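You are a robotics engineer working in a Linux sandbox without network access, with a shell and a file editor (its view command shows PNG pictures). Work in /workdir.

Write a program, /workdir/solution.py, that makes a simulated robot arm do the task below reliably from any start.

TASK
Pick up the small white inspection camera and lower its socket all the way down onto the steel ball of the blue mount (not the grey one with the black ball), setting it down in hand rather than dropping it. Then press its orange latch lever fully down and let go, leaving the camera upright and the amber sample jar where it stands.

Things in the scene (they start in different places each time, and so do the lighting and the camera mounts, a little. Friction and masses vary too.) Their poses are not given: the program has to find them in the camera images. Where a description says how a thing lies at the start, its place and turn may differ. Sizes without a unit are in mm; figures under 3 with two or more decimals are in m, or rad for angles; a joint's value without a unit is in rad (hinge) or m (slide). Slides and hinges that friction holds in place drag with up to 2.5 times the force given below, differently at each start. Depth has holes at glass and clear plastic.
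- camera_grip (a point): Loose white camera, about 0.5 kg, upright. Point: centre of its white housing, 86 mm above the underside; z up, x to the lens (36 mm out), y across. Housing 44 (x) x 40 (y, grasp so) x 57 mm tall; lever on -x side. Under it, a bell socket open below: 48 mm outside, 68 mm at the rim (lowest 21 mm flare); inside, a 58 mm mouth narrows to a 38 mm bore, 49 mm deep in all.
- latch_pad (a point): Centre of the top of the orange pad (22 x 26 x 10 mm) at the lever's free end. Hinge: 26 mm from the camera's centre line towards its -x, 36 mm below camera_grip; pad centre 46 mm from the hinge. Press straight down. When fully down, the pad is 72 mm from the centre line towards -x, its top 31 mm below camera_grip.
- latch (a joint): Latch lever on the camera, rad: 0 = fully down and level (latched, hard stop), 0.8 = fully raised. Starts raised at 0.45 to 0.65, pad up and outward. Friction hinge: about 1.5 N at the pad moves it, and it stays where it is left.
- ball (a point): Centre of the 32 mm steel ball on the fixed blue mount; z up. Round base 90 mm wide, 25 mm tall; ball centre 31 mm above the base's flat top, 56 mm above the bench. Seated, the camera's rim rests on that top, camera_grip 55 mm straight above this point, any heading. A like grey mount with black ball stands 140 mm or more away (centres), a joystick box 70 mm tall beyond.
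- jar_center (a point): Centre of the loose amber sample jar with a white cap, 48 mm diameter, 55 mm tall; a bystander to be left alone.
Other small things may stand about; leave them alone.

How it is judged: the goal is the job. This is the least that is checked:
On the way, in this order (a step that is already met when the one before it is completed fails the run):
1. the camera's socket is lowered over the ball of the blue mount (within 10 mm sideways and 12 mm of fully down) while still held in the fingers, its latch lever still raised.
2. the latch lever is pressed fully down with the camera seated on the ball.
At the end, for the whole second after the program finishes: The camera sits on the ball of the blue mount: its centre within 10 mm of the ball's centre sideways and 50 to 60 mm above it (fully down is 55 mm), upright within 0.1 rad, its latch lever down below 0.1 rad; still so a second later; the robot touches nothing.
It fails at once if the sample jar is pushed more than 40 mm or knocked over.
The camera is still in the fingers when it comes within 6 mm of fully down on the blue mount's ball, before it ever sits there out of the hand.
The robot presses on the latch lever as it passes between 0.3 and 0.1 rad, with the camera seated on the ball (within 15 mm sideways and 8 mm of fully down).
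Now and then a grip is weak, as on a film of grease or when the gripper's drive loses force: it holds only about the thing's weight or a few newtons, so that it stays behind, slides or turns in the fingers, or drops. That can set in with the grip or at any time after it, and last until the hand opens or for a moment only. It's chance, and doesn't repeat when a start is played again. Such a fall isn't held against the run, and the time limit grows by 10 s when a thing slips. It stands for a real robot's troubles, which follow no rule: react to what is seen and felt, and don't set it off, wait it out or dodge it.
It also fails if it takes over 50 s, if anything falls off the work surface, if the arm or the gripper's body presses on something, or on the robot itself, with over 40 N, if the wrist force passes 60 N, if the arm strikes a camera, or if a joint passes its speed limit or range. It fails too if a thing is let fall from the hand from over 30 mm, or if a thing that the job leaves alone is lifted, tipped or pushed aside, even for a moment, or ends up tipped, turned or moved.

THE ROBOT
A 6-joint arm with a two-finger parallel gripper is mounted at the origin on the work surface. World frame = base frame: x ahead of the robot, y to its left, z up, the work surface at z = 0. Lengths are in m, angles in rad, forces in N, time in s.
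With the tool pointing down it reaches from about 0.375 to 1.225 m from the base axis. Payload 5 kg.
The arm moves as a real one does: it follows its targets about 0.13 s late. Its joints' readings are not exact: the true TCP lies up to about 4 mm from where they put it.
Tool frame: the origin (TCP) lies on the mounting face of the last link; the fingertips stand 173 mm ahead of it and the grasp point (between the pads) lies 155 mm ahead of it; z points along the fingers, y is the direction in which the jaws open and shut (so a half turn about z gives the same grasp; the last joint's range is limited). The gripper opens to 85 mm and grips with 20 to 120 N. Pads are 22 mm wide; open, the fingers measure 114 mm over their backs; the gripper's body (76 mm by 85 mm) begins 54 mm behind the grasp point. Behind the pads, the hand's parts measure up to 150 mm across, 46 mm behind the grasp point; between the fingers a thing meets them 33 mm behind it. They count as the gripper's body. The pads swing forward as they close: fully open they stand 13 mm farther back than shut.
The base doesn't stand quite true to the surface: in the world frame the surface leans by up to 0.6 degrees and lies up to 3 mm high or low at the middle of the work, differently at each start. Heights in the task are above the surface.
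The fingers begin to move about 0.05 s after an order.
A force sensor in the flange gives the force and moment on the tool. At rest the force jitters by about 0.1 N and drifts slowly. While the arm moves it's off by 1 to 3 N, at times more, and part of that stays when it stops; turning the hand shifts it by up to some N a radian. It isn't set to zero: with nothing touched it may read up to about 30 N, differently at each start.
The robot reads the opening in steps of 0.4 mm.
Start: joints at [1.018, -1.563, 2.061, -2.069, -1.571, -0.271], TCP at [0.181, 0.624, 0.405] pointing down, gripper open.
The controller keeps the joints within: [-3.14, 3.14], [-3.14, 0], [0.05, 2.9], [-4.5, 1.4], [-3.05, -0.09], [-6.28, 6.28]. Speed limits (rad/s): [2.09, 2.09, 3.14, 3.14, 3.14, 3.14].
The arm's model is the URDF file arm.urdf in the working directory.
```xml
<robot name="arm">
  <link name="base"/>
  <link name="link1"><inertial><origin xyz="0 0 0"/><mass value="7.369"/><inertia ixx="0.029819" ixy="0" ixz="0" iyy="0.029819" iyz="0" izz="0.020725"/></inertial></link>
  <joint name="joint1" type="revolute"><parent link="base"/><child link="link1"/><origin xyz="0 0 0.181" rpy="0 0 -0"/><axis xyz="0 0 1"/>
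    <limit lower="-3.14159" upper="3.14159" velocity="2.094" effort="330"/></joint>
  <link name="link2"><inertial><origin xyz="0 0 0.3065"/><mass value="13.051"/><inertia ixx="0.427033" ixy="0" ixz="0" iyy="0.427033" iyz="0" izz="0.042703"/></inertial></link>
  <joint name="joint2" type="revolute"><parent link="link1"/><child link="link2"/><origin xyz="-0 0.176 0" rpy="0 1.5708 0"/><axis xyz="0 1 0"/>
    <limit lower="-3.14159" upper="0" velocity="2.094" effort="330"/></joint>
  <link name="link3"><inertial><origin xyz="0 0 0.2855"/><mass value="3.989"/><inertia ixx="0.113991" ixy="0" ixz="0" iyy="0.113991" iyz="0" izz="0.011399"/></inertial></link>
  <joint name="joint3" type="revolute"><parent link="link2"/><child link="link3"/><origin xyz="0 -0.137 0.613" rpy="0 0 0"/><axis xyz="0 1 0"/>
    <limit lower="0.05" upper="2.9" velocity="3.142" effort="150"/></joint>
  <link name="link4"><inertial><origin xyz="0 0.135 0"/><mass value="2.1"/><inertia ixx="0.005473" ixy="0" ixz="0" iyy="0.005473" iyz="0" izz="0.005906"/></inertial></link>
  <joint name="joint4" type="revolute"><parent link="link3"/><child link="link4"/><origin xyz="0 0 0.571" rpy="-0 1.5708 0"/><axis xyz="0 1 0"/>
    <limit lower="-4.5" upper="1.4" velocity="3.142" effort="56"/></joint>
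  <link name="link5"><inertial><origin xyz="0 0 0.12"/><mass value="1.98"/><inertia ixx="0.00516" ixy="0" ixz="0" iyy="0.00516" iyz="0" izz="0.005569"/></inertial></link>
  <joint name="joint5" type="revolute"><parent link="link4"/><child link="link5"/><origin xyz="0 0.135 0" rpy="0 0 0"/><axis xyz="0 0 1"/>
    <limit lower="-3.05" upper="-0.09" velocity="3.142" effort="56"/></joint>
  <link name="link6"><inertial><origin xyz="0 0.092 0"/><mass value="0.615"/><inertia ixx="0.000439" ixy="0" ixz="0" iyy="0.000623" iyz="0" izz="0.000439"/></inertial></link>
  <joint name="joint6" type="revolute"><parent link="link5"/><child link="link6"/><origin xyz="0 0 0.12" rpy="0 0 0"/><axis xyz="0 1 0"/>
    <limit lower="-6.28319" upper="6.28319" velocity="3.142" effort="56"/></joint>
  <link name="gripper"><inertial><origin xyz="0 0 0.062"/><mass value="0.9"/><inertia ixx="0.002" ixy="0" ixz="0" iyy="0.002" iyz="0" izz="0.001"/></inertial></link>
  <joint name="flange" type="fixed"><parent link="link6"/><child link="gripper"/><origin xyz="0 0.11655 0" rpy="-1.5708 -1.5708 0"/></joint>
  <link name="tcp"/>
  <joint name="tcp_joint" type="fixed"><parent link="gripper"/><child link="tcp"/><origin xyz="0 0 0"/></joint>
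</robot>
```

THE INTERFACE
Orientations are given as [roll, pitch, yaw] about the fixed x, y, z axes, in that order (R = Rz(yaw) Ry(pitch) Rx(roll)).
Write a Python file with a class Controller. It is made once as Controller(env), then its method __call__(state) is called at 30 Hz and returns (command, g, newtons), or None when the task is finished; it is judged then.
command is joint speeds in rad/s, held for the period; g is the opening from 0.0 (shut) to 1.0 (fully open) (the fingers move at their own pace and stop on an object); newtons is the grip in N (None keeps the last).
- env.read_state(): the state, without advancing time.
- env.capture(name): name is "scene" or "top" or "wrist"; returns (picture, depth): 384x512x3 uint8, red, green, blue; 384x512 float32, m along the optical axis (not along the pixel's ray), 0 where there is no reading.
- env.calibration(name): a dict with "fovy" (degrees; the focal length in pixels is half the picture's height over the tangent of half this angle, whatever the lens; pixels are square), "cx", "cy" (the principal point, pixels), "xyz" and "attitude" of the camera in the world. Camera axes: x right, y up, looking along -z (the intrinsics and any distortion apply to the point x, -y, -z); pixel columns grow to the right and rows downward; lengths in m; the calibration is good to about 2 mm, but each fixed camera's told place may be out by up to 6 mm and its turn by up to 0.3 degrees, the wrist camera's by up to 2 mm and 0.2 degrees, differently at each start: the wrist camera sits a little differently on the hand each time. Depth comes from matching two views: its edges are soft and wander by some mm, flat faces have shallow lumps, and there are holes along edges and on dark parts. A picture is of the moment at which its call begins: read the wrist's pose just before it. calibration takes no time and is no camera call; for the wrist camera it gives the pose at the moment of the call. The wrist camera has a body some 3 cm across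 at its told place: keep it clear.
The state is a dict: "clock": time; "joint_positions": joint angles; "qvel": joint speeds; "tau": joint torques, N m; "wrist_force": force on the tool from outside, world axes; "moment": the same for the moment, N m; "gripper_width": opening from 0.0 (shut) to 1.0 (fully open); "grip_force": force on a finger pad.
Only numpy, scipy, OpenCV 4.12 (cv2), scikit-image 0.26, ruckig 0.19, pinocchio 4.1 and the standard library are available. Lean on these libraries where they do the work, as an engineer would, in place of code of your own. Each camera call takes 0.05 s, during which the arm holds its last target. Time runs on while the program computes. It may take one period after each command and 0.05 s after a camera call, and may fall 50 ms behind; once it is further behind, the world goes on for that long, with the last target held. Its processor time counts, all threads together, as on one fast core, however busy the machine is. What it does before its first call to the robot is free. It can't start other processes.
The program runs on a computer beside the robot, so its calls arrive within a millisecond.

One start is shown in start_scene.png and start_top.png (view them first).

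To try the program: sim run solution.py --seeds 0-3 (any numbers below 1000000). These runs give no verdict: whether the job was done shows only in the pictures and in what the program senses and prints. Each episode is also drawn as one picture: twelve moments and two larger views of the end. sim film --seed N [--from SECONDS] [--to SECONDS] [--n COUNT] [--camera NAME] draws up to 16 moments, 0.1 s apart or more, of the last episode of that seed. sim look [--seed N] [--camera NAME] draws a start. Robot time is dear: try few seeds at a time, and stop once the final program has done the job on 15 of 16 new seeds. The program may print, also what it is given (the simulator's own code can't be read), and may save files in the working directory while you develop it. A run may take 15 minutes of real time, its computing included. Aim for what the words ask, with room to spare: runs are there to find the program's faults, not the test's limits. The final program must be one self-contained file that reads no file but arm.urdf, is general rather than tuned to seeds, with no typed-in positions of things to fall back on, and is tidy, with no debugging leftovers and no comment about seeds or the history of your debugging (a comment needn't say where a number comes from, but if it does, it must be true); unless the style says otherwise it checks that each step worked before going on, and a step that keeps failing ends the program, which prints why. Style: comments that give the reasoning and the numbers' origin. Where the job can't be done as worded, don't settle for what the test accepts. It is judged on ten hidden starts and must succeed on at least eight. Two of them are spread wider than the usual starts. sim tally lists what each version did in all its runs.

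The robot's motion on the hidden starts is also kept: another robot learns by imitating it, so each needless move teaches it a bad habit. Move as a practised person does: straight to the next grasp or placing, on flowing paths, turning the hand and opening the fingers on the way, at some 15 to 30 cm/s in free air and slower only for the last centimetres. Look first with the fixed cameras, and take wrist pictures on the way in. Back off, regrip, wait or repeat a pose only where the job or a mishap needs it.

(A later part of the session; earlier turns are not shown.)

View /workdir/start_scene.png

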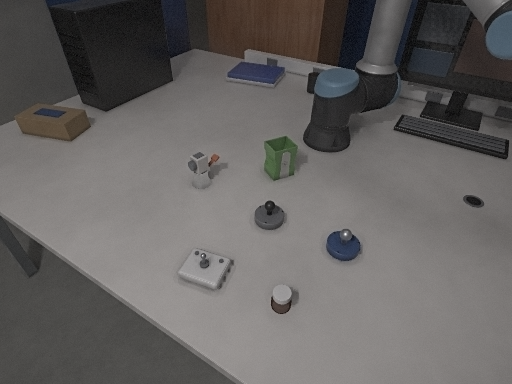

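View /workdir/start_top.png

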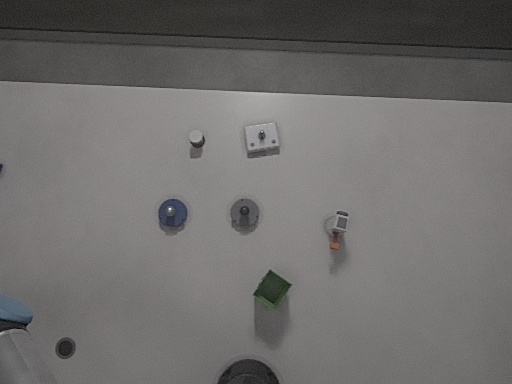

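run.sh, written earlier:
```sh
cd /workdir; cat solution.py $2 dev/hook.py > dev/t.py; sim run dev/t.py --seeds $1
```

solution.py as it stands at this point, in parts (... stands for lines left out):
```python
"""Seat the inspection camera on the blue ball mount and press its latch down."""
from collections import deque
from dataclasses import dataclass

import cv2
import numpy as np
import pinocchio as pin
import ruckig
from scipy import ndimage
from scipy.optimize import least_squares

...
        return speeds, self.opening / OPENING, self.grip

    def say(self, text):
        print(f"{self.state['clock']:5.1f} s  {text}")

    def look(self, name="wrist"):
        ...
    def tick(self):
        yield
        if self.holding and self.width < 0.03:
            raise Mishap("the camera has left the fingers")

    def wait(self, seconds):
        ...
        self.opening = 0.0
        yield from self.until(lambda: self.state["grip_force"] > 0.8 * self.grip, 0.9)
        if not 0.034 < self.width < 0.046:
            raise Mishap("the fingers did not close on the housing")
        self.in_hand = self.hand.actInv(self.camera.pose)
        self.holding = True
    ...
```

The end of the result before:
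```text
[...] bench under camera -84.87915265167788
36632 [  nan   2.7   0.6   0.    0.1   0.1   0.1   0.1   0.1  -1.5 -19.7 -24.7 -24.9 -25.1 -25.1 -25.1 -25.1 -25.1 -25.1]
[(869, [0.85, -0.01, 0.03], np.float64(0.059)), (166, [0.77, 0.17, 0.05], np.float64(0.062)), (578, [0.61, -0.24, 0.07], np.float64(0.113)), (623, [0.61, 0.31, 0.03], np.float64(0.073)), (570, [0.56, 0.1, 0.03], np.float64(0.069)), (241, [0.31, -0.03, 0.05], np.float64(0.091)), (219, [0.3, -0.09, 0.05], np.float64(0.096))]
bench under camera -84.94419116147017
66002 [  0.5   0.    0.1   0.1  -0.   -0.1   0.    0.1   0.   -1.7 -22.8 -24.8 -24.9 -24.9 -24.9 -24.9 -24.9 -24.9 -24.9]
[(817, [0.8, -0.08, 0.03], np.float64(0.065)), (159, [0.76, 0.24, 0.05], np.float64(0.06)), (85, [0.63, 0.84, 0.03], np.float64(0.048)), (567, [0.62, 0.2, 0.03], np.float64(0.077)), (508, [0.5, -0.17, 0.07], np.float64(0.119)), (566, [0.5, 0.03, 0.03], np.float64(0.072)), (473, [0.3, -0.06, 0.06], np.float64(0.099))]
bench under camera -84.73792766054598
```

```bash
cd /workdir; cat > solution.py <<'E'
"""Seat the inspection camera on the blue ball mount and press its latch down.

The fixed cameras find the things to about a centimetre. Wrist pictures taken on the move refine
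that to about a millimetre by fitting the things' known shapes to the depth. The two contacts that
matter, rim on the mount and lever on its stop, are then felt with the force sensor.

"The camera" is always the white thing to be moved; the robot's own cameras give "views".
Lengths are in m. Numbers come from the task's description unless a comment gives another reason.
"""
from collections import deque
from dataclasses import dataclass
from itertools import product

import cv2
import numpy as np
import pinocchio as pin
import ruckig
from scipy import ndimage
from scipy.optimize import least_squares
from scipy.spatial import KDTree

DT = 1 / 30
AHEAD, ACROSS, UP = np.eye(3)

# The hand's frame is the tool frame moved out to the grasp point.
GRASP_AHEAD = 0.155
TIP_AHEAD = 0.018
OPENING = 0.085
GRIP_N = 50.0        # ten times the camera's weight
INNER_REACH = 0.42   # a margin outside the 0.375 m that the arm can fold to
BUMP_N = 28.0        # above the load and the sensor's errors together, below the 40 N limit

# The camera's frame has its origin at camera_grip.
GRIP_HEIGHT = 0.086
TOP = 0.0285
HINGE = np.array([-0.026, 0.0, -0.036])
LEVER = 0.046
PAD_DOWN = np.array([-0.072, 0.0, -0.031])
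PAD_EDGE = np.hypot(LEVER + 0.011, 0.005)   # from the hinge to the pad's outer top edge
GRASP_ABOVE = 0.003  # a deep grasp that leaves 7 mm between the housing and the palm

# A mount is known by its "seat": the centre of its base's flat top.
BASE_RADIUS = 0.045
BASE_HEIGHT = 0.025
BALL_ABOVE = 0.031
BALL_TOP = 0.047

CLEARANCE = 0.025    # over things passed: covers the views' errors and a small slip in the fingers


class Failure(Exception):
    """The job cannot be finished."""


class Mishap(Exception):
    """A step went wrong: the camera has to be found again before going on."""


# ---------------------------------------------------------------- geometry

def norm(v):
    return np.linalg.norm(v, axis=-1)


def turn(angle, axis=UP):
    return pin.exp3(axis * angle)


def heading(rotation):
    return np.arctan2(rotation[1, 0], rotation[0, 0])


def tilt(rotation):
    return np.arccos(np.clip(rotation[2, 2], -1, 1))


def righting(rotation):
    """The shortest turn that stands a frame upright."""
    return pin.Quaternion.FromTwoVectors(rotation[:, 2].copy(), UP.copy()).matrix()


def pointing_down(yaw):
    return turn(yaw) @ np.diag([1.0, -1.0, -1.0])


def local(pose, points):
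    return (points - pose.translation) @ pose.rotation


def thin(points, count):
    return points[::len(points) // count + 1]


def box_distance(p, half, rounding):
    d = np.abs(p) - (np.array(half) - rounding)
    return norm(np.maximum(d, 0)) + np.minimum(d.max(axis=1), 0) - rounding


def body_distance(p):
    """Signed distance to the camera's body. The housing's seen height and rounding, the panel on
    top and the lens's radius were measured in wrist depth pictures."""
    x, y, z = p.T
    housing = box_distance(p, (0.022, 0.020, 0.026), 0.003)
    panel = box_distance(p, (0.015, 0.0135, 0.0275), 0.0)
    lens = np.maximum(np.hypot(y, z) - 0.017, np.abs(x - 0.018) - 0.018)
    r = np.hypot(x, y)
    flare = (0.021 * (r - 0.034) + 0.010 * (z + GRIP_HEIGHT)) / np.hypot(0.021, 0.010)
    socket = np.maximum(np.minimum(r - 0.024, flare), np.abs(z + 0.056) - 0.030)
    return np.minimum(np.minimum(housing, panel), np.minimum(lens, socket))


def lever_distance(p, latch):
    """Signed distance to the lever. The pad is made thicker below than it is, or a fit could lay
    its underside on points that belong to its top."""
    p = (p - HINGE) @ turn(latch, ACROSS)
    pad = box_distance(p + (LEVER, 0, 0.010), (0.011, 0.013, 0.015), 0.002)
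    shank = box_distance(p + (LEVER / 2, 0, 0), (LEVER / 2, 0.005, 0.003), 0.001)
    return np.minimum(pad, shank)


def hand_balls(width):
    """Balls (x, y, z, radius) that stand in for the hand and wrist in clearance checks."""
    fingers = [(0, side * (width / 2 + 0.007), z, 0.011) for side in (-1, 1) for z in (0.01, -0.012)]
    knuckles = [(0, side * 0.056, -0.05, 0.02) for side in (-1, 1)]
    wrist_camera = (0.078, 0.006, -0.124, 0.025)   # where its calibration puts it
    return np.array(fingers + knuckles + [wrist_camera, (0, 0, -0.09, 0.043), (0, 0, -0.14, 0.045),
                                          (0, 0, -0.2, 0.055), (0, 0, -0.27, 0.065)])


# ---------------------------------------------------------------- seeing

class View:
    """One colour and depth picture, as world points."""

    def __init__(self, calibration, picture, depth):
        self.focal = float(depth.shape[0] / 2 / np.tan(np.radians(calibration["fovy"]) / 2))
        self.origin = np.asarray(calibration["xyz"], float)
        rotation = pin.rpy.rpyToMatrix(np.asarray(calibration["attitude"], float))
        rows, columns = np.indices(depth.shape, np.float32)
        rays = np.dstack([(columns - float(calibration["cx"])) / self.focal,
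                          (float(calibration["cy"]) - rows) / self.focal, -np.ones_like(rows)])
        self.points = cv2.transform(rays * depth[..., None], np.c_[rotation, self.origin])
        self.depth = depth
        self.valid = depth > 0
        # Red minus blue tells orange and blue from grey, and white glare leaves it much the same.
        self.warmth = picture[..., 0].astype(np.int16) - picture[..., 2]

    def faces(self):
        """Pixels on real faces. Soft depth edges smear points along the line of sight, so
        whatever is seen at a slope of over 4 (76 degrees) is left out."""
        smooth = cv2.blur(cv2.medianBlur(self.depth, 3), (3, 3))
        step = cv2.magnitude(cv2.Sobel(smooth, cv2.CV_32F, 1, 0), cv2.Sobel(smooth, cv2.CV_32F, 0, 1)) / 8
        return self.valid & (step * self.focal < 4 * self.depth)

    def within(self, centre, reach):
        return self.valid & (cv2.inRange(self.points, tuple(centre - reach), tuple(centre + reach)) > 0)

    def reachable(self):
        """Pixels within the arm's reach, without its own base."""
        radius = np.hypot(self.points[..., 0], self.points[..., 1])
        return self.valid & (radius > 0.2) & (radius < 1.225)

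    def warmth_at(self, centre, reach, percentile):
        warmth = self.warmth[self.within(centre, reach)]
        return np.percentile(warmth, percentile) if len(warmth) else 0.0


class Bench:
    """The work surface as one view shows it. Heights above it are free of that view's errors."""

    def __init__(self, view):
        self.view = view
        points = view.points[::4, ::4][view.reachable()[::4, ::4]]
        terms = np.c_[points[:, :2], np.ones(len(points))]
        self.plane = np.zeros(3)
        for band in (0.025, 0.008):
            near = np.abs(points[:, 2] - terms @ self.plane) < band
            self.plane = np.linalg.lstsq(terms[near], points[near, 2], rcond=None)[0]

    def level(self, p):
        return p[..., 0] * self.plane[0] + p[..., 1] * self.plane[1] + self.plane[2]

    def height(self, p):
        return p[..., 2] - self.level(p)

    def patches(self, low, high, pixels, ceiling=0.22):
        """Connected patches of points between two heights. What stands above the ceiling is the
        robot, which is left out together with its smeared outline."""
        view = self.view
        height = self.height(view.points)
        robot = cv2.dilate((view.valid & (height > ceiling)).astype(np.uint8), np.ones((11, 11))) > 0
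        labels, _ = ndimage.label(view.reachable() & ~robot & (height > low) & (height < high), np.ones((3, 3)))
        found = (view.points[window][labels[window] == index]
                 for index, window in enumerate(ndimage.find_objects(labels), 1))
        return [patch.astype(float) for patch in found if len(patch) >= pixels]


@dataclass
class Sighting:
    pose: pin.SE3
    latch: float
    support: float   # the share of the points that lie on the fitted shape


def fit_camera(points, pose, latch, scale, upright=False):
    """Fit the camera's pose and latch angle to points, from a guess. Points much farther than
    `scale` from the shape count for little (Cauchy loss)."""
    points = local(pose, points)
    unit = np.array([0.001] * 3 + [0.02] * 4)   # each moves the shape by about a millimetre
    pull = np.array([0.05] * 6 + [0.3])         # keeps what the points leave open at the guess
    if upright:
        pull[3:5] = 30

    def distances(x):
        x = x * unit
        p = (points - x[:3]) @ pin.exp3(x[3:6])
        return np.minimum(body_distance(p), lever_distance(p, latch + x[6])) / scale

    def residuals(x):
        d = distances(x)
        return np.r_[np.sign(d) * np.sqrt(np.log1p(d * d)), pull * x]

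    # Few rounds and loose tolerances, so that a fit takes less than a control period.
    x = least_squares(residuals, np.zeros(7), method="lm", x_scale=1.0, xtol=1e-2, ftol=2e-3, max_nfev=8).x
    support = np.mean(np.abs(distances(x)) < 2)
    x = x * unit
    return Sighting(pose * pin.SE3(pin.exp3(x[3:6]), x[:3]), float(np.clip(latch + x[6], 0, 0.8)), support)


def find_mount(bench, scene):
    """The seat of the bluest thing that has a mount's shape in the top view, or None."""
    top = bench.view
    best, best_blue = None, 8   # grey things differ by a few counts between red and blue
    for ball in bench.patches(0.05, 0.085, 12):
        centre = np.median(ball, axis=0)
        if norm((ball - centre)[:, :2]).max() > 0.035:
            continue
        points = top.points[top.within(centre, 0.09)].astype(float)
        height = bench.height(points)
        for _ in range(3):
            radius = norm((points - centre)[:, :2])
            centre = points[(radius < BASE_RADIUS + 0.012) & (height > BASE_HEIGHT / 2)].mean(axis=0)
        flat = np.abs(height[(radius > 0.028) & (radius < 0.04)] - BASE_HEIGHT) < 0.008
        free = height[(radius > 0.052) & (radius < 0.06)] < BASE_HEIGHT / 2
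        if any(ring.sum() < 0.6 * max(len(ring), 1) for ring in (flat, free)):
            continue
        centre[2] = bench.level(centre) + BASE_HEIGHT
        blue = max(-view.warmth_at(centre, 0.033, 30) for view in (top, scene))
        if blue > best_blue:
            best, best_blue = centre, blue
    return best


def find_standing_camera(bench, scene):
    """The upright camera in the top view: a small roof at its height with the pad beside it.
    Glare can bleach the pad, so its colour only helps to choose between things of that shape."""
    top = bench.view
    best, best_score = None, 0.7
    for roof in bench.patches(GRIP_HEIGHT + TOP - 0.008, GRIP_HEIGHT + TOP + 0.01, 40):
        centre = np.median(roof, axis=0)
        if norm((roof - centre)[:, :2]).max() > 0.05:
            continue
        centre[2] = bench.level(centre) + GRIP_HEIGHT
        points = top.points[top.within(centre, 0.09)].astype(float)
        radius, height = norm((points - centre)[:, :2]), bench.height(points)
        body = points[(radius < 0.04) & (height > 0.09)]
        ring = points[(radius > 0.048) & (radius < 0.085) & (height > 0.04) & (height < 0.1)]
        while len(ring) >= 8:
            # A neighbour may reach into the ring too: each clump in it is tried as the pad.
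            middle = ring[(norm(ring[:, None] - ring) < 0.016).sum(axis=1).argmax()]
            clump = norm(ring - middle) < 0.025
            pad, ring = ring[clump], ring[~clump]
            if len(pad) < 8:
                break
            ahead = centre - pad.mean(axis=0)
            guess = pin.SE3(turn(np.arctan2(ahead[1], ahead[0])), centre)
            seen = fit_camera(np.vstack([body, pad]), guess, 0.55, 0.004, upright=True)
            score = seen.support + 0.3 * (max(view.warmth_at(middle, 0.02, 80) for view in (top, scene)) > 20)
            if score > best_score:
                best, best_score = seen, score
    return best


def find_fallen_camera(points, latch, scale):
    """The camera in any attitude, by fitting it from many standing and lying guesses."""
    points = thin(points, 220)
    middle = np.median(points, axis=0)
    roof = points[points[:, 2] > np.percentile(points[:, 2], 90) - 0.008].mean(axis=0)
    guesses = []
    for yaw in np.arange(8) * np.pi / 4:
        guesses.append(pin.SE3(turn(yaw), roof - UP * TOP))
        for roll in np.arange(4) * np.pi / 2:
            lying = turn(yaw) @ turn(np.pi / 2, ACROSS) @ turn(roll)
            guesses.append(pin.SE3(lying, middle + lying[:, 2] * 0.03 - UP * 0.015))
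    rough = sorted((fit_camera(points, guess, latch, 0.006) for guess in guesses), key=lambda s: -s.support)
    best = max((fit_camera(points, s.pose, s.latch, scale) for s in rough[:8]), key=lambda s: s.support)
    return best if best.support > 0.75 else None


def off_the_fingers(points, hand, width):
    x, y, z = local(hand, points).T
    return points[(np.abs(x) > 0.022) | (np.abs(y) < width / 2 - 0.003) | (z > TIP_AHEAD + 0.004)]


def sight_camera(points, pose, latch, slack, upright=False):
    """Refine the camera's pose, known to within `slack`, from a wrist view's points; or None."""
    for band, scale in ((slack, 0.003), (0.008, 0.001)):
        p = local(pose, points)
        behind = p[:, 0] < -0.04
        # The rim is left out, as what it stands on would be taken for part of it.
        body = points[~behind & (body_distance(p) < band) & (p[:, 2] > band - GRIP_HEIGHT)]
        lever = points[behind & (lever_distance(p, latch) < band + 0.01)]
        if len(body) < 100:
            return None
        seen = fit_camera(np.vstack([thin(body, 450), thin(lever, 100)]), pose, latch, scale, upright)
        pose, latch = seen.pose, seen.latch
    return seen if seen.support > 0.75 else None


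def sight_mount(view, seat):
    """Refine the seat from a wrist view, or None. The held camera hides the ball, but an arc of
    the base shows beside it, and a circle of the base's radius is fitted to that."""
    offset = view.points - seat.astype(np.float32)
    radius, height = np.hypot(offset[..., 0], offset[..., 1]), offset[..., 2]
    flat = view.faces() & (radius < BASE_RADIUS - 0.003) & (np.abs(height) < 0.012)
    if flat.sum() < 60:
        return None
    level = np.median(height[flat])
    height = height - level
    hidden = cv2.dilate((view.valid & (height > 0.006)).astype(np.uint8), np.ones((7, 7))) > 0
    # A soft depth edge is truest half way down its step.
    edge = (view.valid & ~hidden & (np.abs(height + BASE_HEIGHT / 2) < 0.006)
            & (np.abs(radius - BASE_RADIUS) < 0.018))
    if edge.sum() < 30:
        return None
    # An edge pixel's ray grazes the base's top edge, or meets its wall where that faces the view.
    rays = view.points[edge] - view.origin
    levels = seat[2] + level - np.array([0, BASE_HEIGHT / 2])
    crossings = view.origin[:2] + rays[:, :2] * ((levels[:, None] - view.origin[2]) / rays[:, 2])[..., None]

    def residuals(shift_mm):
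        off = norm(crossings - seat[:2] - shift_mm / 1000).min(axis=0) - BASE_RADIUS
        return np.r_[off * 1000, 0.3 * shift_mm]

    fit = least_squares(residuals, np.zeros(2), loss="soft_l1")
    return seat + np.r_[fit.x / 1000, level] if np.median(np.abs(fit.fun)) < 1.5 else None


class Surroundings:
    """The bench and all on it but the camera, from the first top view."""

    def __init__(self, bench, camera):
        points = np.vstack(bench.patches(0.015, 0.22, 20))
        x, y, _ = local(camera.pose, points).T
        own = (np.hypot(x, y) < 0.055) | ((np.abs(x + 0.06) < 0.035) & (np.abs(y) < 0.03))
        self.bench, self.points = bench, points[~own]
        self.error = np.zeros(3)   # the top view's error, once a wrist view has shown it

    def floor(self, p):
        return self.bench.level(p) + self.error[2]

    def highest(self, route, reach):
        """The top of the tallest thing within `reach` of a route's points."""
        points = self.points + self.error
        near = KDTree(route[:, :2]).query(points[:, :2])[0] < reach
        return points[near, 2].max(initial=self.floor(route).max())

    def room(self, pose, balls):
        """The least gap between balls fixed in a frame and the things or the bench."""
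        centres = balls[:, :3] @ pose.rotation.T + pose.translation
        offset = centres[:, None] - (self.points[::2] + self.error)
        offset[..., 2] = np.maximum(offset[..., 2], 0)   # a thing is solid below its top
        gaps = np.minimum(norm(offset).min(axis=1), centres[:, 2] - self.floor(centres))
        return (gaps - balls[:, 3]).min()

    def newcomer(self, view, ceiling):
        """Points of the biggest thing in a view that was not there at first."""
        bench = Bench(view)
        patches = bench.patches(0.012, ceiling, 20, ceiling)
        if not patches:
            return np.zeros((0, 3))
        points = np.vstack(patches)
        points = thin(points, 4000)
        # Heights count double, so that a thing lying against or on another is told from it.
        known = np.c_[(self.points + self.error)[:, :2], self.bench.height(self.points)]
        columns = np.vstack([known * (1, 1, 2 * share) for share in np.linspace(0.2, 1, 7)])
        points = points[KDTree(columns).query(np.c_[points[:, :2], 2 * bench.height(points)])[0] > 0.016]
        if len(points) == 0:
            return points
        densest = points[KDTree(points).query_ball_point(points, 0.05, return_length=True).argmax()]
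        return points[norm(points - densest) < 0.1]


# ---------------------------------------------------------------- moving

def route(start, end):
    """Points along the way from start to end, and its sideways bow. The way is straight unless
    that would pass too near the arm's own base."""
    share = np.linspace(0, 1, 41)[:, None]
    middle = (start + end) * (1, 1, 0)
    least = min(INNER_REACH, norm(start[:2]), norm(end[:2])) - 0.005
    for size in np.arange(0, 0.3, 0.01):
        bow = middle / norm(middle) * size
        points = start + share * (end - start) + 4 * share * (1 - share) * bow
        if norm(points[:, :2]).min() >= least:
            break
    return points, bow


class Stroke:
    """One smooth rest-to-rest shift and turn of the hand."""

    def __init__(self, shift, spin, bow, speed, acceleration):
        self.shift, self.spin, self.bow, self.time = shift, spin, bow, 0.0
        length = max(norm(shift), norm(spin) * speed / 1.2, 1e-6)   # turns at 1.2 rad/s at most
        request = ruckig.InputParameter(1)
        request.target_position = [1.0]
        request.max_velocity = [speed / length]
        request.max_acceleration = [acceleration / length]
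        request.max_jerk = [6 * acceleration / length]
        self.profile = ruckig.Trajectory(1)
        ruckig.Ruckig(1).calculate(request, self.profile)

    @property
    def left(self):
        return max(self.profile.duration - self.time, 0.0)

    @property
    def done(self):
        return self.profile.at_time(min(self.time, self.profile.duration))[0][0]


class Path:
    """The hand's target: a sum of strokes. One begun before the last has ended rounds the corner
    between them, and a correction is just one more stroke, so the hand need not stop for either."""

    def __init__(self, pose):
        self.restart(pose)

    def restart(self, pose):
        self.start, self.strokes, self.pace = pose.copy(), [], 1.0

    def pose(self, final=False):
        position, rotation = self.start.translation.copy(), self.start.rotation.copy()
        for stroke in self.strokes:
            done = 1.0 if final else stroke.done
            position += done * stroke.shift + 4 * done * (1 - done) * stroke.bow
            rotation = pin.exp3(done * stroke.spin) @ rotation
        return pin.SE3(rotation, position)

    @property
    def goal(self):
        return self.pose(final=True)

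    @property
    def left(self):
        return max((stroke.left for stroke in self.strokes), default=0.0)

    def to(self, position, rotation=None, speed=0.28, acceleration=0.7):
        goal = self.goal
        spin = np.zeros(3) if rotation is None else pin.log3(rotation @ goal.rotation.T)
        bow = route(goal.translation, position)[1]
        self.strokes.append(Stroke(position - goal.translation, spin, bow, speed, acceleration))
        return self.strokes[-1]

    def over(self, position, rotation=None, **limits):
        return self.to(np.r_[position[:2], self.goal.translation[2]], rotation, **limits)

    def to_height(self, z, **limits):
        return self.to(np.r_[self.goal.translation[:2], z], **limits)

    def nudge(self, shift):
        self.start.translation = self.start.translation + shift

    def advance(self):
        for stroke in self.strokes:
            stroke.time += DT * self.pace
        if self.strokes and self.left == 0:
            self.start, self.strokes = self.goal, []


class Arm:
    def __init__(self):
        self.model = pin.buildModelFromUrdf("arm.urdf")
        self.data = self.model.createData()
        self.tcp = self.model.getFrameId("tcp")
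        self.tool = pin.SE3(np.eye(3), UP * GRASP_AHEAD)

    def pose(self, q):
        pin.framesForwardKinematics(self.model, self.data, q)
        return self.data.oMf[self.tcp] * self.tool

    def joints(self, pose, q):
        """Joint angles for a hand pose near the one at q, kept inside the joints' ranges."""
        wanted = pose * self.tool.inverse()
        for _ in range(3):
            pin.framesForwardKinematics(self.model, self.data, q)
            error = pin.log6(self.data.oMf[self.tcp].actInv(wanted)).vector
            jacobian = pin.computeFrameJacobian(self.model, self.data, q, self.tcp, pin.LOCAL)
            q = q + np.linalg.solve(jacobian.T @ jacobian + 1e-6 * np.eye(6), jacobian.T @ error)
        return np.clip(q, self.model.lowerPositionLimit + 0.03, self.model.upperPositionLimit - 0.03)

    def reaches(self, pose, q):
        """Whether the hand gets from q to a pose without the elbow or the wrist folding up."""
        start = self.pose(q)
        for share in np.linspace(0.125, 1, 8):
            q = self.joints(pin.SE3.Interpolate(start, pose, share), q)
        near = norm(pin.log6(self.pose(q).actInv(pose)).vector) < 1e-3
        return near and q[2] < 2.65 and -2.7 < q[4] < -0.45


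# ---------------------------------------------------------------- the job

class Controller:
    """Each step of the job is a generator that yields once per control period."""

    def __init__(self, env):
        self.env = env
        self.arm = Arm()
        self.path = None
        self.opening = OPENING
        self.forces = deque(maxlen=8)
        self.in_hand = None    # the camera's pose in the hand's frame, while it is held
        self.seated = False
        self.steps = self.job()

    def __call__(self, state):
        self.state = state
        self.hand = self.arm.pose(np.asarray(state["joint_positions"]))
        self.width = state["gripper_width"] * OPENING
        self.forces.append(np.asarray(state["wrist_force"]))
        if self.path is None:
            self.path = Path(self.hand)
            self.target = np.array(state["joint_positions"])
            self.free_force = self.forces[0]
        try:
            next(self.steps)
        except StopIteration:
            return None
        except Failure as reason:
            self.say(f"giving up: {reason}")
            return None
        self.path.advance()
        speeds = (self.arm.joints(self.path.pose(), self.target) - self.target) / DT
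        speeds /= max(1.0, np.max(np.abs(speeds) / (0.7 * self.arm.model.velocityLimit)))
        self.target = self.target + speeds * DT
        return speeds, self.opening / OPENING, GRIP_N

    def job(self):
        self.survey()
        mishap = None
        for _ in range(5):
            try:
                if mishap:
                    yield from self.recover()
                if not self.seated:
                    if tilt(self.camera.pose.rotation) > 0.15:
                        yield from self.stand_up()
                    yield from self.pick()
                    yield from self.carry()
                    yield from self.seat_camera()
                yield from self.press_latch()
                self.say("done: the camera is seated and latched")
                return
            except Mishap as error:
                mishap = str(error)
                self.say(mishap)
        yield from self.brake()
        raise Failure(f"five tries went wrong, the last because {mishap}")

    # Small helpers.

    def say(self, text):
        print(f"{self.state['clock']:5.1f} s  {text}")

    def tick(self):
        """Let one period pass, watching for a bump or a lost camera."""
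        yield
        push = self.forces[-1] - self.free_force
        if norm(push) > BUMP_N:
            # The target runs ahead of the arm: take it back to the hand, and a little beyond.
            self.path.restart(self.hand)
            self.path.nudge(0.002 * push / norm(push))
            for _ in range(8):
                yield
            raise Mishap("the hand bumped into something")
        if self.in_hand is not None and self.width < 0.03:
            self.in_hand = None
            raise Mishap("the camera has left the fingers")

    def until(self, condition, seconds=10.0):
        for _ in range(round(seconds / DT)):
            if condition():
                return True
            yield from self.tick()
        return False

    def arrive(self, tolerance=0.003):
        yield from self.until(lambda: self.path.left == 0)
        yield from self.until(lambda: norm(self.hand.translation - self.path.goal.translation) < tolerance, 0.5)

    def brake(self):
        while self.path.left > 0 and self.path.pace > 0.2:
            self.path.pace -= 1 / 6
            yield
        self.path.restart(self.path.pose())

    def aside(self, position):
        return norm((self.hand.translation - position)[:2])

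    def feel_down(self, z, beyond, touched, top_speed, sideways=None):
        """Lower the hand towards the height z where a contact is due, and up to `beyond` past it.
        Returns the contact force once `touched` accepts it, or None. The arm is stiff and follows
        0.13 s late, so the last millimetres go at 10 mm/s. `sideways(z)` bends the way down."""
        rest, speed = np.mean(self.forces, axis=0), 0.0
        while self.hand.translation[2] > z - beyond:
            force = self.forces[-1] - rest
            if touched(force):
                self.path.restart(self.hand)
                return force
            level = self.path.pose().translation[2]
            speed = min(speed + 0.4 * DT, np.clip(4 * (level - z), 0.01, top_speed))
            self.path.nudge(-UP * speed * DT)
            if sideways:
                self.path.nudge(sideways(level - speed * DT) - sideways(level))
            yield from self.tick()
        self.path.restart(self.hand)
        return None

    def close_on(self, thickness):
        self.opening = 0.0
        firm = yield from self.until(lambda: self.state["grip_force"] > 0.8 * GRIP_N, 0.8)
        if abs(self.width - thickness) > 0.006:
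            raise Mishap("the fingers did not close on the housing")
        if not firm:
            raise Mishap("the grip is weak")
        self.in_hand = self.hand.actInv(self.camera.pose)

    def let_go(self, opening):
        held = self.width
        self.in_hand, self.opening = None, opening
        yield from self.until(lambda: self.width > min(held + 0.008, opening - 0.002), 1.0)

    # Looking.

    def look(self, name="wrist"):
        self.hand = self.arm.pose(np.asarray(self.env.read_state()["joint_positions"]))
        calibration = self.env.calibration(name)
        return View(calibration, *self.env.capture(name))

    def points_about(self, view, centre):
        """A wrist view's points near a place, without the fingers and the bench."""
        points = view.points[view.within(centre, 0.1) & view.faces()]
        points = thin(points[points[:, 2] > self.around.floor(centre) + 0.012], 6000).astype(float)
        return off_the_fingers(points, self.hand, self.width)

    def look_at_camera(self, upright):
        """Refine the loose camera's pose with a wrist view. Returns whether it was there."""
        pose = self.camera.pose
        if upright:
            pose = pin.SE3(turn(heading(pose.rotation)), pose.translation)
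        seen = sight_camera(self.points_about(self.look(), pose.translation), pose, self.camera.latch, 0.02, upright)
        self.camera = seen or self.camera
        return seen is not None

    def check_hold(self, view):
        """Measure how the camera sits in the fingers. Returns how far it has slid out."""
        pose = self.hand * self.in_hand
        points = self.points_about(view, pose.translation)
        # It may have slid farther than a fit can follow, so its roof's height is found first.
        p = local(pose, points)
        roof = p[(np.abs(p[:, 0]) < 0.012) & (np.abs(p[:, 1]) < 0.012), 2]
        if len(roof) > 20:
            pose = pose * pin.SE3(np.eye(3), UP * (np.median(roof) - TOP))
        seen = sight_camera(points, pose, self.camera.latch, 0.012)
        if seen is None:
            raise Mishap("the camera has turned in the fingers")
        in_hand = self.hand.actInv(seen.pose)
        slid = in_hand.translation[2] - self.in_hand.translation[2]
        self.in_hand, self.camera = in_hand, seen
        return slid

    def survey(self):
        for _ in range(3):
            bench, scene = Bench(self.look("top")), self.look("scene")
            self.seat, self.camera = find_mount(bench, scene), find_standing_camera(bench, scene)
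            if self.seat is not None and self.camera is not None:
                self.around = Surroundings(bench, self.camera)
                self.first_place = self.camera.pose.translation.copy()
                self.first_hand = self.hand.copy()
                return
        raise Failure(f"the {'blue mount' if self.seat is None else 'camera'} is not to be seen")

    # The steps.

    def grasp_pose(self, half_turn):
        pose = self.camera.pose
        return pin.SE3(pointing_down(heading(pose.rotation) + half_turn), pose.act(UP * GRASP_ABOVE))

    def pick(self):
        """Come down over the standing camera, correcting on the way, and close across its housing."""
        start, coarse = self.hand.translation.copy(), self.camera.pose.translation.copy()
        # Of the two like grasps, take the one nearer to where the arm's swing turns the hand anyway.
        swing = np.arctan2(coarse[1], coarse[0]) - np.arctan2(start[1], start[0])
        natural = heading(self.hand.rotation) + swing / 2
        half_turn = 0.0 if np.cos(heading(self.camera.pose.rotation) - natural) > 0 else np.pi
        grasp = self.grasp_pose(half_turn)
        self.opening = OPENING
        if self.aside(coarse) > 0.012 or norm(pin.log3(self.hand.rotation.T @ grasp.rotation)) > 0.2:
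            tallest = max(coarse[2] + TOP, self.around.highest(route(start, coarse)[0], 0.08))
            hover = tallest + TIP_AHEAD + CLEARANCE + 0.01   # higher by the top view's error
            if start[2] < hover - 0.01:
                rise = self.path.to_height(hover, speed=0.2)
                yield from self.until(lambda: rise.left < 0.2)
            approach = self.path.to(np.r_[coarse[:2], hover], grasp.rotation)
            # From 30 mm out the camera shows between the fingers, whichever way the hand comes.
            yield from self.until(lambda: self.aside(coarse) < 0.03 and approach.left < 0.35)
            if not self.look_at_camera(upright=True):
                raise Mishap("the camera is not where it was seen")
            if not self.around.error.any():
                # The top view's error is much the same for all that it shows.
                self.around.error = self.camera.pose.translation - coarse
                self.seat = self.seat + self.around.error
            grasp = self.grasp_pose(half_turn)
        self.path.over(grasp.translation, grasp.rotation, speed=0.1, acceleration=0.5)
        self.path.to(grasp.translation, speed=0.15, acceleration=0.5)
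        yield from self.arrive(0.004)
        yield from self.close_on(0.04)

    def placing_turn(self):
        """The least turn from the hand's present heading that leaves room at the mount for the
        lever and for the hand, both when it lets go and when it presses."""
        def room(angle):
            rotation = turn(angle) @ self.hand.rotation
            camera = pin.SE3(rotation @ self.in_hand.rotation, self.seat + UP * GRIP_HEIGHT)
            lever = np.array([[*PAD_DOWN, 0.018]])
            return min(self.around.room(camera, lever),
                       self.around.room(pin.SE3(rotation, camera.translation), hand_balls(0.06)),
                       self.around.room(pin.SE3(rotation, camera.act(PAD_DOWN) + UP * TIP_AHEAD), hand_balls(0.0)))

        angles = sorted(np.linspace(-np.pi, np.pi, 17)[1:], key=abs)
        return next((angle for angle in angles if room(angle) > 0.012), 0.0)

    def carry(self):
        """Lift the camera just clear of what lies on the way and bring it over the ball."""
        start = self.hand.translation.copy()
        rotation = turn(self.placing_turn()) @ self.path.goal.rotation
        way = route(start, self.seat)[0]
        # The rim sweeps a narrow lane; the lever, over 40 mm higher, and the hand sweep a wide one.
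        rim = max(self.around.highest(way, 0.05), self.around.highest(way, 0.1) - 0.04) + CLEARANCE
        lift = self.path.to_height(rim + GRIP_HEIGHT + GRASP_ABOVE, speed=0.2, acceleration=0.6)
        yield from self.until(lambda: self.hand.translation[2] > start[2] + 0.015)
        # A sound grip gives by well under a millimetre. A weak one is best renewed while still low.
        if self.check_hold(self.look()) > 0.0025 or self.state["grip_force"] < GRIP_N / 2:
            raise Mishap("the camera slips in the fingers")
        yield from self.until(lambda: lift.left < 0.35)
        above = self.seat - rotation @ self.in_hand.translation
        travel = self.path.over(above, rotation, speed=0.25, acceleration=0.6)
        yield from self.until(lambda: travel.left < 0.2)
        self.path.to_height(above[2] + BALL_TOP + GRIP_HEIGHT + 0.008, speed=0.1, acceleration=0.3)
        yield from self.until(lambda: self.aside(above) < 0.005)

    def seated_hand(self):
        """The hand's pose that has the camera upright with its bore about the ball."""
        rotation = self.path.goal.rotation
        if tilt(rotation @ self.in_hand.rotation) > 0.04:   # less may be the fit's own error
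            rotation = righting(rotation @ self.in_hand.rotation) @ rotation
        bore = self.in_hand.act(UP * (BALL_ABOVE - GRIP_HEIGHT))
        return pin.SE3(rotation, self.seat + UP * BALL_ABOVE - rotation @ bore)

    def seat_camera(self):
        """Lower the socket over the ball until the base carries the camera, then let go."""
        view = self.look()
        # Bore and base are measured in one view, so that the arm's and the view's errors cancel.
        self.check_hold(view)
        seat = sight_mount(view, self.seat)
        if seat is not None:
            self.seat = seat
        for _ in range(8):
            goal = self.seated_hand()
            self.path.over(goal.translation, goal.rotation, speed=0.05, acceleration=0.3)
            # 3.5 N is most of the camera's weight, and above the sensor's noise at this speed.
            force = yield from self.feel_down(goal.translation[2], 0.004,
                                              lambda f: f[2] > 3.5 or norm(f[:2]) > 5, 0.07)
            if force is not None and force[2] > 3.5 and self.hand.translation[2] - goal.translation[2] < 0.002:
                break
            # Not the touch expected: either it has slid down in the fingers, or the ball is in the way.
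            self.check_hold(self.look())
            if self.camera.pose.translation[2] - self.seat[2] - GRIP_HEIGHT < 0.002:
                break
            if force is not None and norm(force[:2]) > 2:
                # The socket's flare pushes the hand towards the ball: follow it.
                self.seat = self.seat + 0.003 * np.r_[force[:2] / norm(force[:2]), 0]
                goal = self.seated_hand()
                self.path.over(goal.translation, goal.rotation, speed=0.05, acceleration=0.3)
            yield from self.arrive(0.001)
            yield from self.until(lambda: False, len(self.forces) * DT)   # a fresh force at rest
        else:
            raise Failure("the socket does not go down over the ball")
        pose = self.hand * self.in_hand
        self.camera.pose = pin.SE3(turn(heading(pose.rotation)), pose.translation)
        self.seated = True
        yield from self.let_go(0.06)

    def press_latch(self):
        """Press the pad down to its stop with the shut fingertips, let go, and see that it stays."""
        pose = self.camera.pose
        pad = pose.act(PAD_DOWN)
        hinge_z = pose.act(HINGE)[2]

        def fingers_at(z):
            # The pad's outer edge swings outwards as it goes down. The tips go with it, 7 mm
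            # inboard, so that the force stays straight down and no rubbing drags the camera over.
            above = np.clip(z - TIP_AHEAD - hinge_z, 0, 0.8 * PAD_EDGE)
            return pose.rotation @ AHEAD * (HINGE[0] + 0.007 - np.sqrt(PAD_EDGE ** 2 - above ** 2))

        latch = self.camera.latch
        for _ in range(3):
            ready = hinge_z + PAD_EDGE * np.sin(latch + 0.09) + TIP_AHEAD + 0.011
            spot = pose.translation + fingers_at(ready)
            yaw = heading(pose.rotation)
            rotation = pointing_down(yaw + np.pi * (np.cos(yaw - heading(self.hand.rotation)) < 0))
            if self.hand.translation[2] > pose.translation[2] + TOP + TIP_AHEAD:
                self.path.over(spot, rotation)
                yield from self.until(lambda: self.path.left < 0.1)
            # Straight from the grasp, the open fingers slide back off the housing and over the pad.
            self.path.to(np.r_[spot[:2], ready], rotation, speed=0.18)
            yield from self.until(lambda: self.aside(pose.translation) > 0.027)
            self.opening = 0.0
            yield from self.until(lambda: self.path.left < 0.1 and self.width < 0.025)
            # The hinge drags with up to 3.75 N; twice that at the right height is the stop.
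            down = pad[2] + TIP_AHEAD
            yield from self.feel_down(
                down, 0.003, lambda f: f[2] > (7.5 if self.hand.translation[2] < down + 0.002 else 15), 0.05, fingers_at)
            self.path.to_height(down + 0.06, speed=0.15, acceleration=0.5)
            yield from self.arrive(0.01)
            raised = self.pad_height(pad)
            if raised < 0.06 * LEVER:   # 0.06 rad: the measurement's own error is about 0.02
                return
            latch = np.arcsin(min(raised / LEVER, 0.7))
            self.say("the lever is not fully down yet")
        raise Failure("the latch lever does not stay down")

    def pad_height(self, pad):
        """How far the pad's top stands above its latched place. It can only be at that place
        while the camera sits upright on the mount."""
        points = self.points_about(self.look(), pad)
        points = points[(norm((points - pad)[:, :2]) < 0.009) & (np.abs(points[:, 2] - pad[2] - 0.016) < 0.021)]
        if len(points) < 15:
            raise Mishap("the latch pad is not where it should be")
        return np.median(points[:, 2]) - pad[2]

    # After a mishap.

    def put_down(self):
        """Lower the held camera until something carries it, and let go."""
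        pose = self.hand * self.in_hand
        under = self.around.floor(pose.translation)
        if norm((pose.translation - self.first_place)[:2]) < 0.01:
            under = self.first_place[2] - GRIP_HEIGHT + self.around.error[2]
        drop = pose.translation[2] - GRIP_HEIGHT - under
        yield from self.feel_down(self.hand.translation[2] - drop, 0.005, lambda f: f[2] > 3.5, 0.05)
        self.camera.pose = self.hand * self.in_hand

    def recover(self):
        """Get the camera safely out of the fingers and find out where it is."""
        yield from self.brake()
        yield from self.arrive(0.002)
        if self.in_hand is not None:
            yield from self.put_down()
        yield from self.let_go(OPENING)
        yield from self.until(lambda: self.width > OPENING - 0.005, 1.0)
        if not self.look_at_camera(upright=False):
            yield from self.search()
        pose = self.camera.pose
        self.seated &= norm(pose.translation - self.seat - UP * GRIP_HEIGHT) < 0.008 and tilt(pose.rotation) < 0.1
        if not self.seated and self.camera.latch < 0.3:
            raise Failure("the latch lever was knocked down before the camera was seated")

    def search(self):
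        """Look for a fallen camera from above the spot, and failing that with the arm out of the way."""
        clear = self.around.floor(self.hand.translation) + 0.25   # fingers well above a camera on a mount
        back = self.hand.translation - 0.05 * self.hand.rotation[:, 2]
        if back[2] < clear:
            self.path.to(back, speed=0.15)
            yield from self.until(lambda: self.path.left < 0.25)
        self.path.to(np.r_[back[:2], clear], pointing_down(heading(self.hand.rotation)), speed=0.2)
        for names in (("wrist", "scene", "top"), ("top", "scene")):
            yield from self.arrive()
            for name in names:
                points = self.around.newcomer(self.look(name), ceiling=0.19)
                # The scale follows the depth's noise, which is some 3 mm in the fixed views.
                least, scale = (300, 0.0015) if name == "wrist" else (150, 0.003)
                seen = find_fallen_camera(points, self.camera.latch, scale) if len(points) > least else None
                if seen:
                    self.camera = seen
                    return
            self.path.to(self.first_hand.translation, self.first_hand.rotation)
        raise Failure("the camera is not to be found")

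    def fallen_grasps(self):
        """Grasps on the housing of a leaning or lying camera, as poses in the camera's frame, with
        the thickness gripped. The hand may slant from the camera's axis by up to 50 degrees."""
        for (yaw, thickness, middle), slant, half_turn in product(
                ((0.0, 0.04, 0.0), (np.pi / 2, 0.058, 0.007)),   # across the sides, or lens to back
                np.radians([0, -25, 25, -40, 40, -50, 50]), (0.0, np.pi)):
            rotation = turn(yaw) @ turn(slant, ACROSS) @ pointing_down(half_turn)
            # Held a little short, so that the housing's corner stays off the palm.
            yield pin.SE3(rotation, AHEAD * middle - 0.009 * rotation[:, 2]), thickness

    def standing_place(self, grasp):
        """The hand's pose for standing the camera on the nearest free spot towards its first place."""
        pose = self.camera.pose
        body = np.array([[0, 0, -0.03, 0.04], [*PAD_DOWN, 0.02]])
        best, best_room = None, -np.inf
        for spot, yaw in product(route(pose.translation, self.first_place)[0][::4], (0, 0.8, -0.8, 1.6, -1.6)):
            standing = pin.SE3(turn(yaw) @ righting(pose.rotation) @ pose.rotation,
                               np.r_[spot[:2], self.around.floor(spot) + GRIP_HEIGHT])
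            hand = standing * grasp
            room = min(self.around.room(standing, body), self.around.room(hand, hand_balls(OPENING)))
            if room > best_room and self.arm.reaches(hand, self.target):
                best, best_room = hand, room
                if room > 0.012:
                    break
        if best is None:
            raise Failure("there is no place to stand the camera up")
        return best

    def stand_up(self):
        """Take a fallen camera at a slant, turn it upright, stand it down and withdraw. The turn
        is shared between the two slants of the hand, before and after, to keep the wrist off the bench."""
        def merit(option):
            grasp, thickness = option
            hand = self.camera.pose * grasp
            room = self.around.room(hand, hand_balls(thickness + 0.018))
            slant = np.pi - min(tilt(hand.rotation), tilt(grasp.rotation))
            if room < 0 or slant > 1.1 or not self.arm.reaches(hand, self.target):
                return -np.inf
            return 100 * min(room, 0.008) - slant - 0.1 * norm(pin.log3(self.hand.rotation.T @ hand.rotation))

        grasp, thickness = best = max(self.fallen_grasps(), key=merit)
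        if merit(best) == -np.inf:
            raise Failure("the fallen camera lies where the hand cannot take it")
        hand = self.camera.pose * grasp
        before = hand.act(-0.08 * UP)
        high = max(before[2], self.around.highest(route(self.hand.translation, before)[0], 0.12) + 0.07)
        self.opening = thickness + 0.018
        self.path.to(np.r_[before[:2], high], hand.rotation)
        yield from self.until(lambda: self.path.left < 0.3)
        self.path.to(before, speed=0.15)
        yield from self.arrive()
        if not self.look_at_camera(upright=False):
            raise Mishap("the fallen camera is not where it was seen")
        hand = self.camera.pose * grasp
        self.path.to(hand.translation, hand.rotation, speed=0.08, acceleration=0.4)
        yield from self.arrive()
        place = self.standing_place(grasp)
        yield from self.close_on(thickness)

        # High enough for the socket to swing down below the fingers.
        high = self.around.highest(route(hand.translation, place.translation)[0], 0.1) + GRIP_HEIGHT + 2 * CLEARANCE
        lift = self.path.to_height(high, speed=0.2, acceleration=0.6)
        yield from self.until(lambda: lift.left < 0.3)
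        self.path.over(place.translation, place.rotation, speed=0.2, acceleration=0.5)
        yield from self.arrive()
        self.check_hold(self.look())
        rotation = righting(self.camera.pose.rotation) @ self.hand.rotation
        self.path.to(place.translation + UP * 0.02, rotation, speed=0.15, acceleration=0.5)
        yield from self.arrive()
        yield from self.put_down()
        yield from self.let_go(OPENING if thickness < 0.05 else thickness + 0.018)
        self.path.to(self.hand.act(-0.07 * UP), speed=0.15)
        yield from self.until(lambda: self.path.left < 0.1)
E
cat > dev/verb.py <<'E'

_C0 = Controller
class Controller(_C0):
    def check_hold(s, view):
        r=super().check_hold(view); s.say(f"  hold {(s.in_hand.translation*1000).round(1)} slid {r*1000:.1f} tilt {tilt(s.camera.pose.rotation):.3f} latch {s.camera.latch:.2f} sup {s.camera.support:.2f} g {s.state['grip_force']:.0f}"); return r
    def look_at_camera(s, upright):
        p=s.camera.pose.translation.copy(); r=super().look_at_camera(upright); c=s.camera
        s.say(f"  sight {r} {c.pose.translation.round(3)} corr {((c.pose.translation-p)*1000).round(1)} tilt {tilt(c.pose.rotation):.2f} latch {c.latch:.2f} sup {c.support:.2f}"); return r
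    def feel_down(s,z,*a):
        f=yield from super().feel_down(z,*a); s.say(f"  felt {None if f is None else f.round(1)} gap {(s.hand.translation[2]-z)*1000:.1f}"); return f
    def pad_height(s,p):
        r=super().pad_height(p); s.say(f"  pad {r*1000:.1f}"); return r
    def search(s):
        yield from super().search(); c=s.camera; s.say(f"  found {c.pose.translation.round(3)} tilt {tilt(c.pose.rotation):.2f} up {c.pose.rotation[2].round(2)} latch {c.latch:.2f} sup {c.support:.2f}")
_sm=sight_mount
def sight_mount(v,seat):
    r=_sm(v,seat); print('           mount',seat.round(3),None if r is None else ((r-seat)*1000).round(1)); return r
E
sed -i 's#cat solution.py $2#cat solution.py dev/verb.py $2#' dev/run.sh; sh dev/run.sh 0-7
```

```text
seed 0: ran (14.0 s)
  peaks (forces smoothed over 0.04 s; joint_speed as a share of its limit): {'wrist_N': 7.56, 'joint_speed': 0.32}
  printed:
      3.5 s    sight True [ 0.541 -0.145  0.09 ] corr [-0.2 -0.7  0.1] tilt 0.00 latch 0.47 sup 0.98
      5.3 s    hold [0.2 1.3 3.5] slid 0.3 tilt 0.001 latch 0.48 sup 0.98 g 51
      8.0 s    hold [0.2 1.6 3.6] slid 0.0 tilt 0.006 latch 0.48 sup 0.99 g 51
               mount [0.594 0.321 0.032] [-1.3  1.9 -0. ]
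      9.5 s    felt [-2.3 -2.7  7.2] gap -0.1
     11.8 s    felt [-0.7  1.2  8. ] gap -0.2
     12.7 s    pad 0.1
     12.7 s  done: the camera is seated and latched
    tag 21256
seed 1: ran (14.43 s)
  peaks (forces smoothed over 0.04 s; joint_speed as a share of its limit): {'wrist_N': 9.45, 'joint_speed': 0.29}
  printed:
      3.5 s    sight True [ 0.609 -0.134  0.088] corr [  2.5 -12.6   8. ] tilt 0.00 latch 0.51 sup 1.00
      5.4 s    hold [ 0.2 -0.5  3.6] slid 0.2 tilt 0.010 latch 0.51 sup 1.00 g 51
      8.2 s    hold [ 0.2 -1.1  3.7] slid 0.1 tilt 0.003 latch 0.51 sup 1.00 g 51
               mount [0.461 0.339 0.032] [ 3.2  5.  -3.6]
      9.8 s    felt [-1.8 -2.8 13.2] gap -0.7
     12.2 s    felt [ 0.1 -2.1  7.6] gap -0.9
     13.1 s    pad 0.1
     13.1 s  done: the camera is seated and latched
    tag 46251
seed 2: ran (14.93 s)
  peaks (forces smoothed over 0.04 s; joint_speed as a share of its limit): {'wrist_N': 8.75, 'joint_speed': 0.32}
  printed:
      3.9 s    sight True [ 0.595 -0.251  0.085] corr [-7.3 -3.3  4. ] tilt 0.00 latch 0.55 sup 0.98
      5.8 s    hold [0.3 0.3 3.3] slid 0.1 tilt 0.007 latch 0.55 sup 0.99 g 52
      8.8 s    hold [0.4 0.7 3.4] slid 0.0 tilt 0.002 latch 0.55 sup 0.98 g 52
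               mount [0.605 0.31  0.029] [-1.8  2.9 -0.5]
     10.3 s    felt [-1.6 -1.3  8.9] gap -0.2
     12.7 s    felt [1.9 0.2 8.5] gap 0.2
     13.6 s    pad 0.3
     13.6 s  done: the camera is seated and latched
    tag 36632
seed 3: ran (14.3 s)
  peaks (forces smoothed over 0.04 s; joint_speed as a share of its limit): {'wrist_N': 5.81, 'joint_speed': 0.33}
  printed:
      3.5 s    sight True [ 0.509 -0.167  0.085] corr [-3.7  2.  -0.5] tilt 0.00 latch 0.64 sup 1.00
      5.4 s    hold [0.3 0.5 3.7] slid 0.5 tilt 0.007 latch 0.65 sup 1.00 g 52
      7.8 s    hold [0.3 0.7 3.8] slid 0.1 tilt 0.009 latch 0.65 sup 1.00 g 52
               mount [0.613 0.204 0.025] [4.9 4.  1.8]
      9.3 s    felt [-3.4 -1.5  7.5] gap -1.0
     12.1 s    felt None gap -3.1
     12.9 s    pad -0.5
     12.9 s  done: the camera is seated and latched
    tag 66002
seed 4: ran (14.4 s)
  peaks (forces smoothed over 0.04 s; joint_speed as a share of its limit): {'wrist_N': 6.62, 'joint_speed': 0.32}
  printed:
      3.9 s    sight True [ 0.603 -0.237  0.089] corr [6.3 0.1 7.8] tilt 0.00 latch 0.63 sup 0.98
      5.7 s    hold [0.3 0.3 3.2] slid -0.0 tilt 0.008 latch 0.63 sup 0.99 g 51
      8.3 s    hold [0.4 0.2 3.3] slid 0.0 tilt 0.007 latch 0.63 sup 0.99 g 51
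               mount [0.551 0.197 0.03 ] [ 0.2 -0.8 -2.6]
      9.8 s    felt [-1.1 -2.1  5.3] gap -0.0
     12.2 s    felt [-0.4  1.7  7.6] gap 0.8
     13.1 s    pad -0.2
     13.1 s  done: the camera is seated and latched
    tag 27422
seed 5: ran (13.1 s)
  peaks (forces smoothed over 0.04 s; joint_speed as a share of its limit): {'wrist_N': 7.75, 'joint_speed': 0.33}
  printed:
      3.5 s    sight True [ 0.465 -0.172  0.084] corr [ 2.8 -2.3  0.7] tilt 0.00 latch 0.50 sup 1.00
      5.3 s    hold [0.3 0.9 3.3] slid 0.1 tilt 0.004 latch 0.50 sup 1.00 g 51
      6.8 s    hold [0.2 0.9 3.3] slid 0.0 tilt 0.003 latch 0.50 sup 1.00 g 51
               mount [ 0.444 -0.035  0.026] [ 0.6  0.1 -2.4]
      8.2 s    felt [-3.6  0.5 13. ] gap -0.0
     10.8 s    felt None gap -3.2
     11.8 s    pad -0.7
     11.8 s  done: the camera is seated and latched
    tag 45894
seed 6: ran (14.8 s)
  peaks (forces smoothed over 0.04 s; joint_speed as a share of its limit): {'wrist_N': 8.97, 'joint_speed': 0.33}
  printed:
      4.2 s    sight True [ 0.567 -0.346  0.092] corr [ 3.4 -0.5  0.4] tilt 0.00 latch 0.47 sup 0.98
      6.0 s    hold [0.2 1.  3.6] slid 0.3 tilt 0.006 latch 0.48 sup 0.99 g 51
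      8.5 s    hold [0.2 0.9 3.5] slid -0.0 tilt 0.006 latch 0.48 sup 0.99 g 51
               mount [0.513 0.045 0.03 ] [1.4 0.9 2. ]
     10.0 s    felt [-2.2 -0.6 10.7] gap -0.9
     12.6 s    felt None gap -3.2
     13.4 s    pad 0.5
     13.4 s  done: the camera is seated and latched
    tag 02803
seed 7: ran (16.37 s)
  peaks (forces smoothed over 0.04 s; joint_speed as a share of its limit): {'wrist_N': 6.84, 'joint_speed': 0.31}
  printed:
      3.3 s    sight True [ 0.536 -0.087  0.088] corr [-1.6  1.4  0.3] tilt 0.00 latch 0.48 sup 0.98
      5.2 s    hold [-0.1 -0.  20.9] slid 17.7 tilt 0.002 latch 0.48 sup 0.99 g 15
      5.2 s  the camera slips in the fingers
      5.4 s  the camera has left the fingers
      6.1 s    sight True [ 0.535 -0.087  0.088] corr [-0.2 -0.  -0.2] tilt 0.00 latch 0.48 sup 0.99
      7.9 s    hold [0.3 0.9 3.2] slid -0.0 tilt 0.009 latch 0.48 sup 0.98 g 51
     10.1 s    hold [0.4 0.8 3.3] slid 0.1 tilt 0.012 latch 0.48 sup 0.99 g 51
               mount [0.574 0.257 0.03 ] [3.8 1.5 0.4]
     11.5 s    felt [-1.5 -1.7  4. ] gap 0.2
     14.1 s    felt None gap -3.3
     15.0 s    pad 0.2
     15.0 s  done: the camera is seated and latched
    tag 55078
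seed 0 drawn, picture: /workdir/pics/film_22_0.png
seed 1 drawn, picture: /workdir/pics/film_22_1.png
seed 2 drawn, picture: /workdir/pics/film_22_2.png
seed 3 drawn, picture: /workdir/pics/film_22_3.png
seed 4 drawn, picture: /workdir/pics/film_22_4.png
seed 5 drawn, picture: /workdir/pics/film_22_5.png
seed 6 drawn, picture: /workdir/pics/film_22_6.png
seed 7 drawn, picture: /workdir/pics/film_22_7.png
8 run
```

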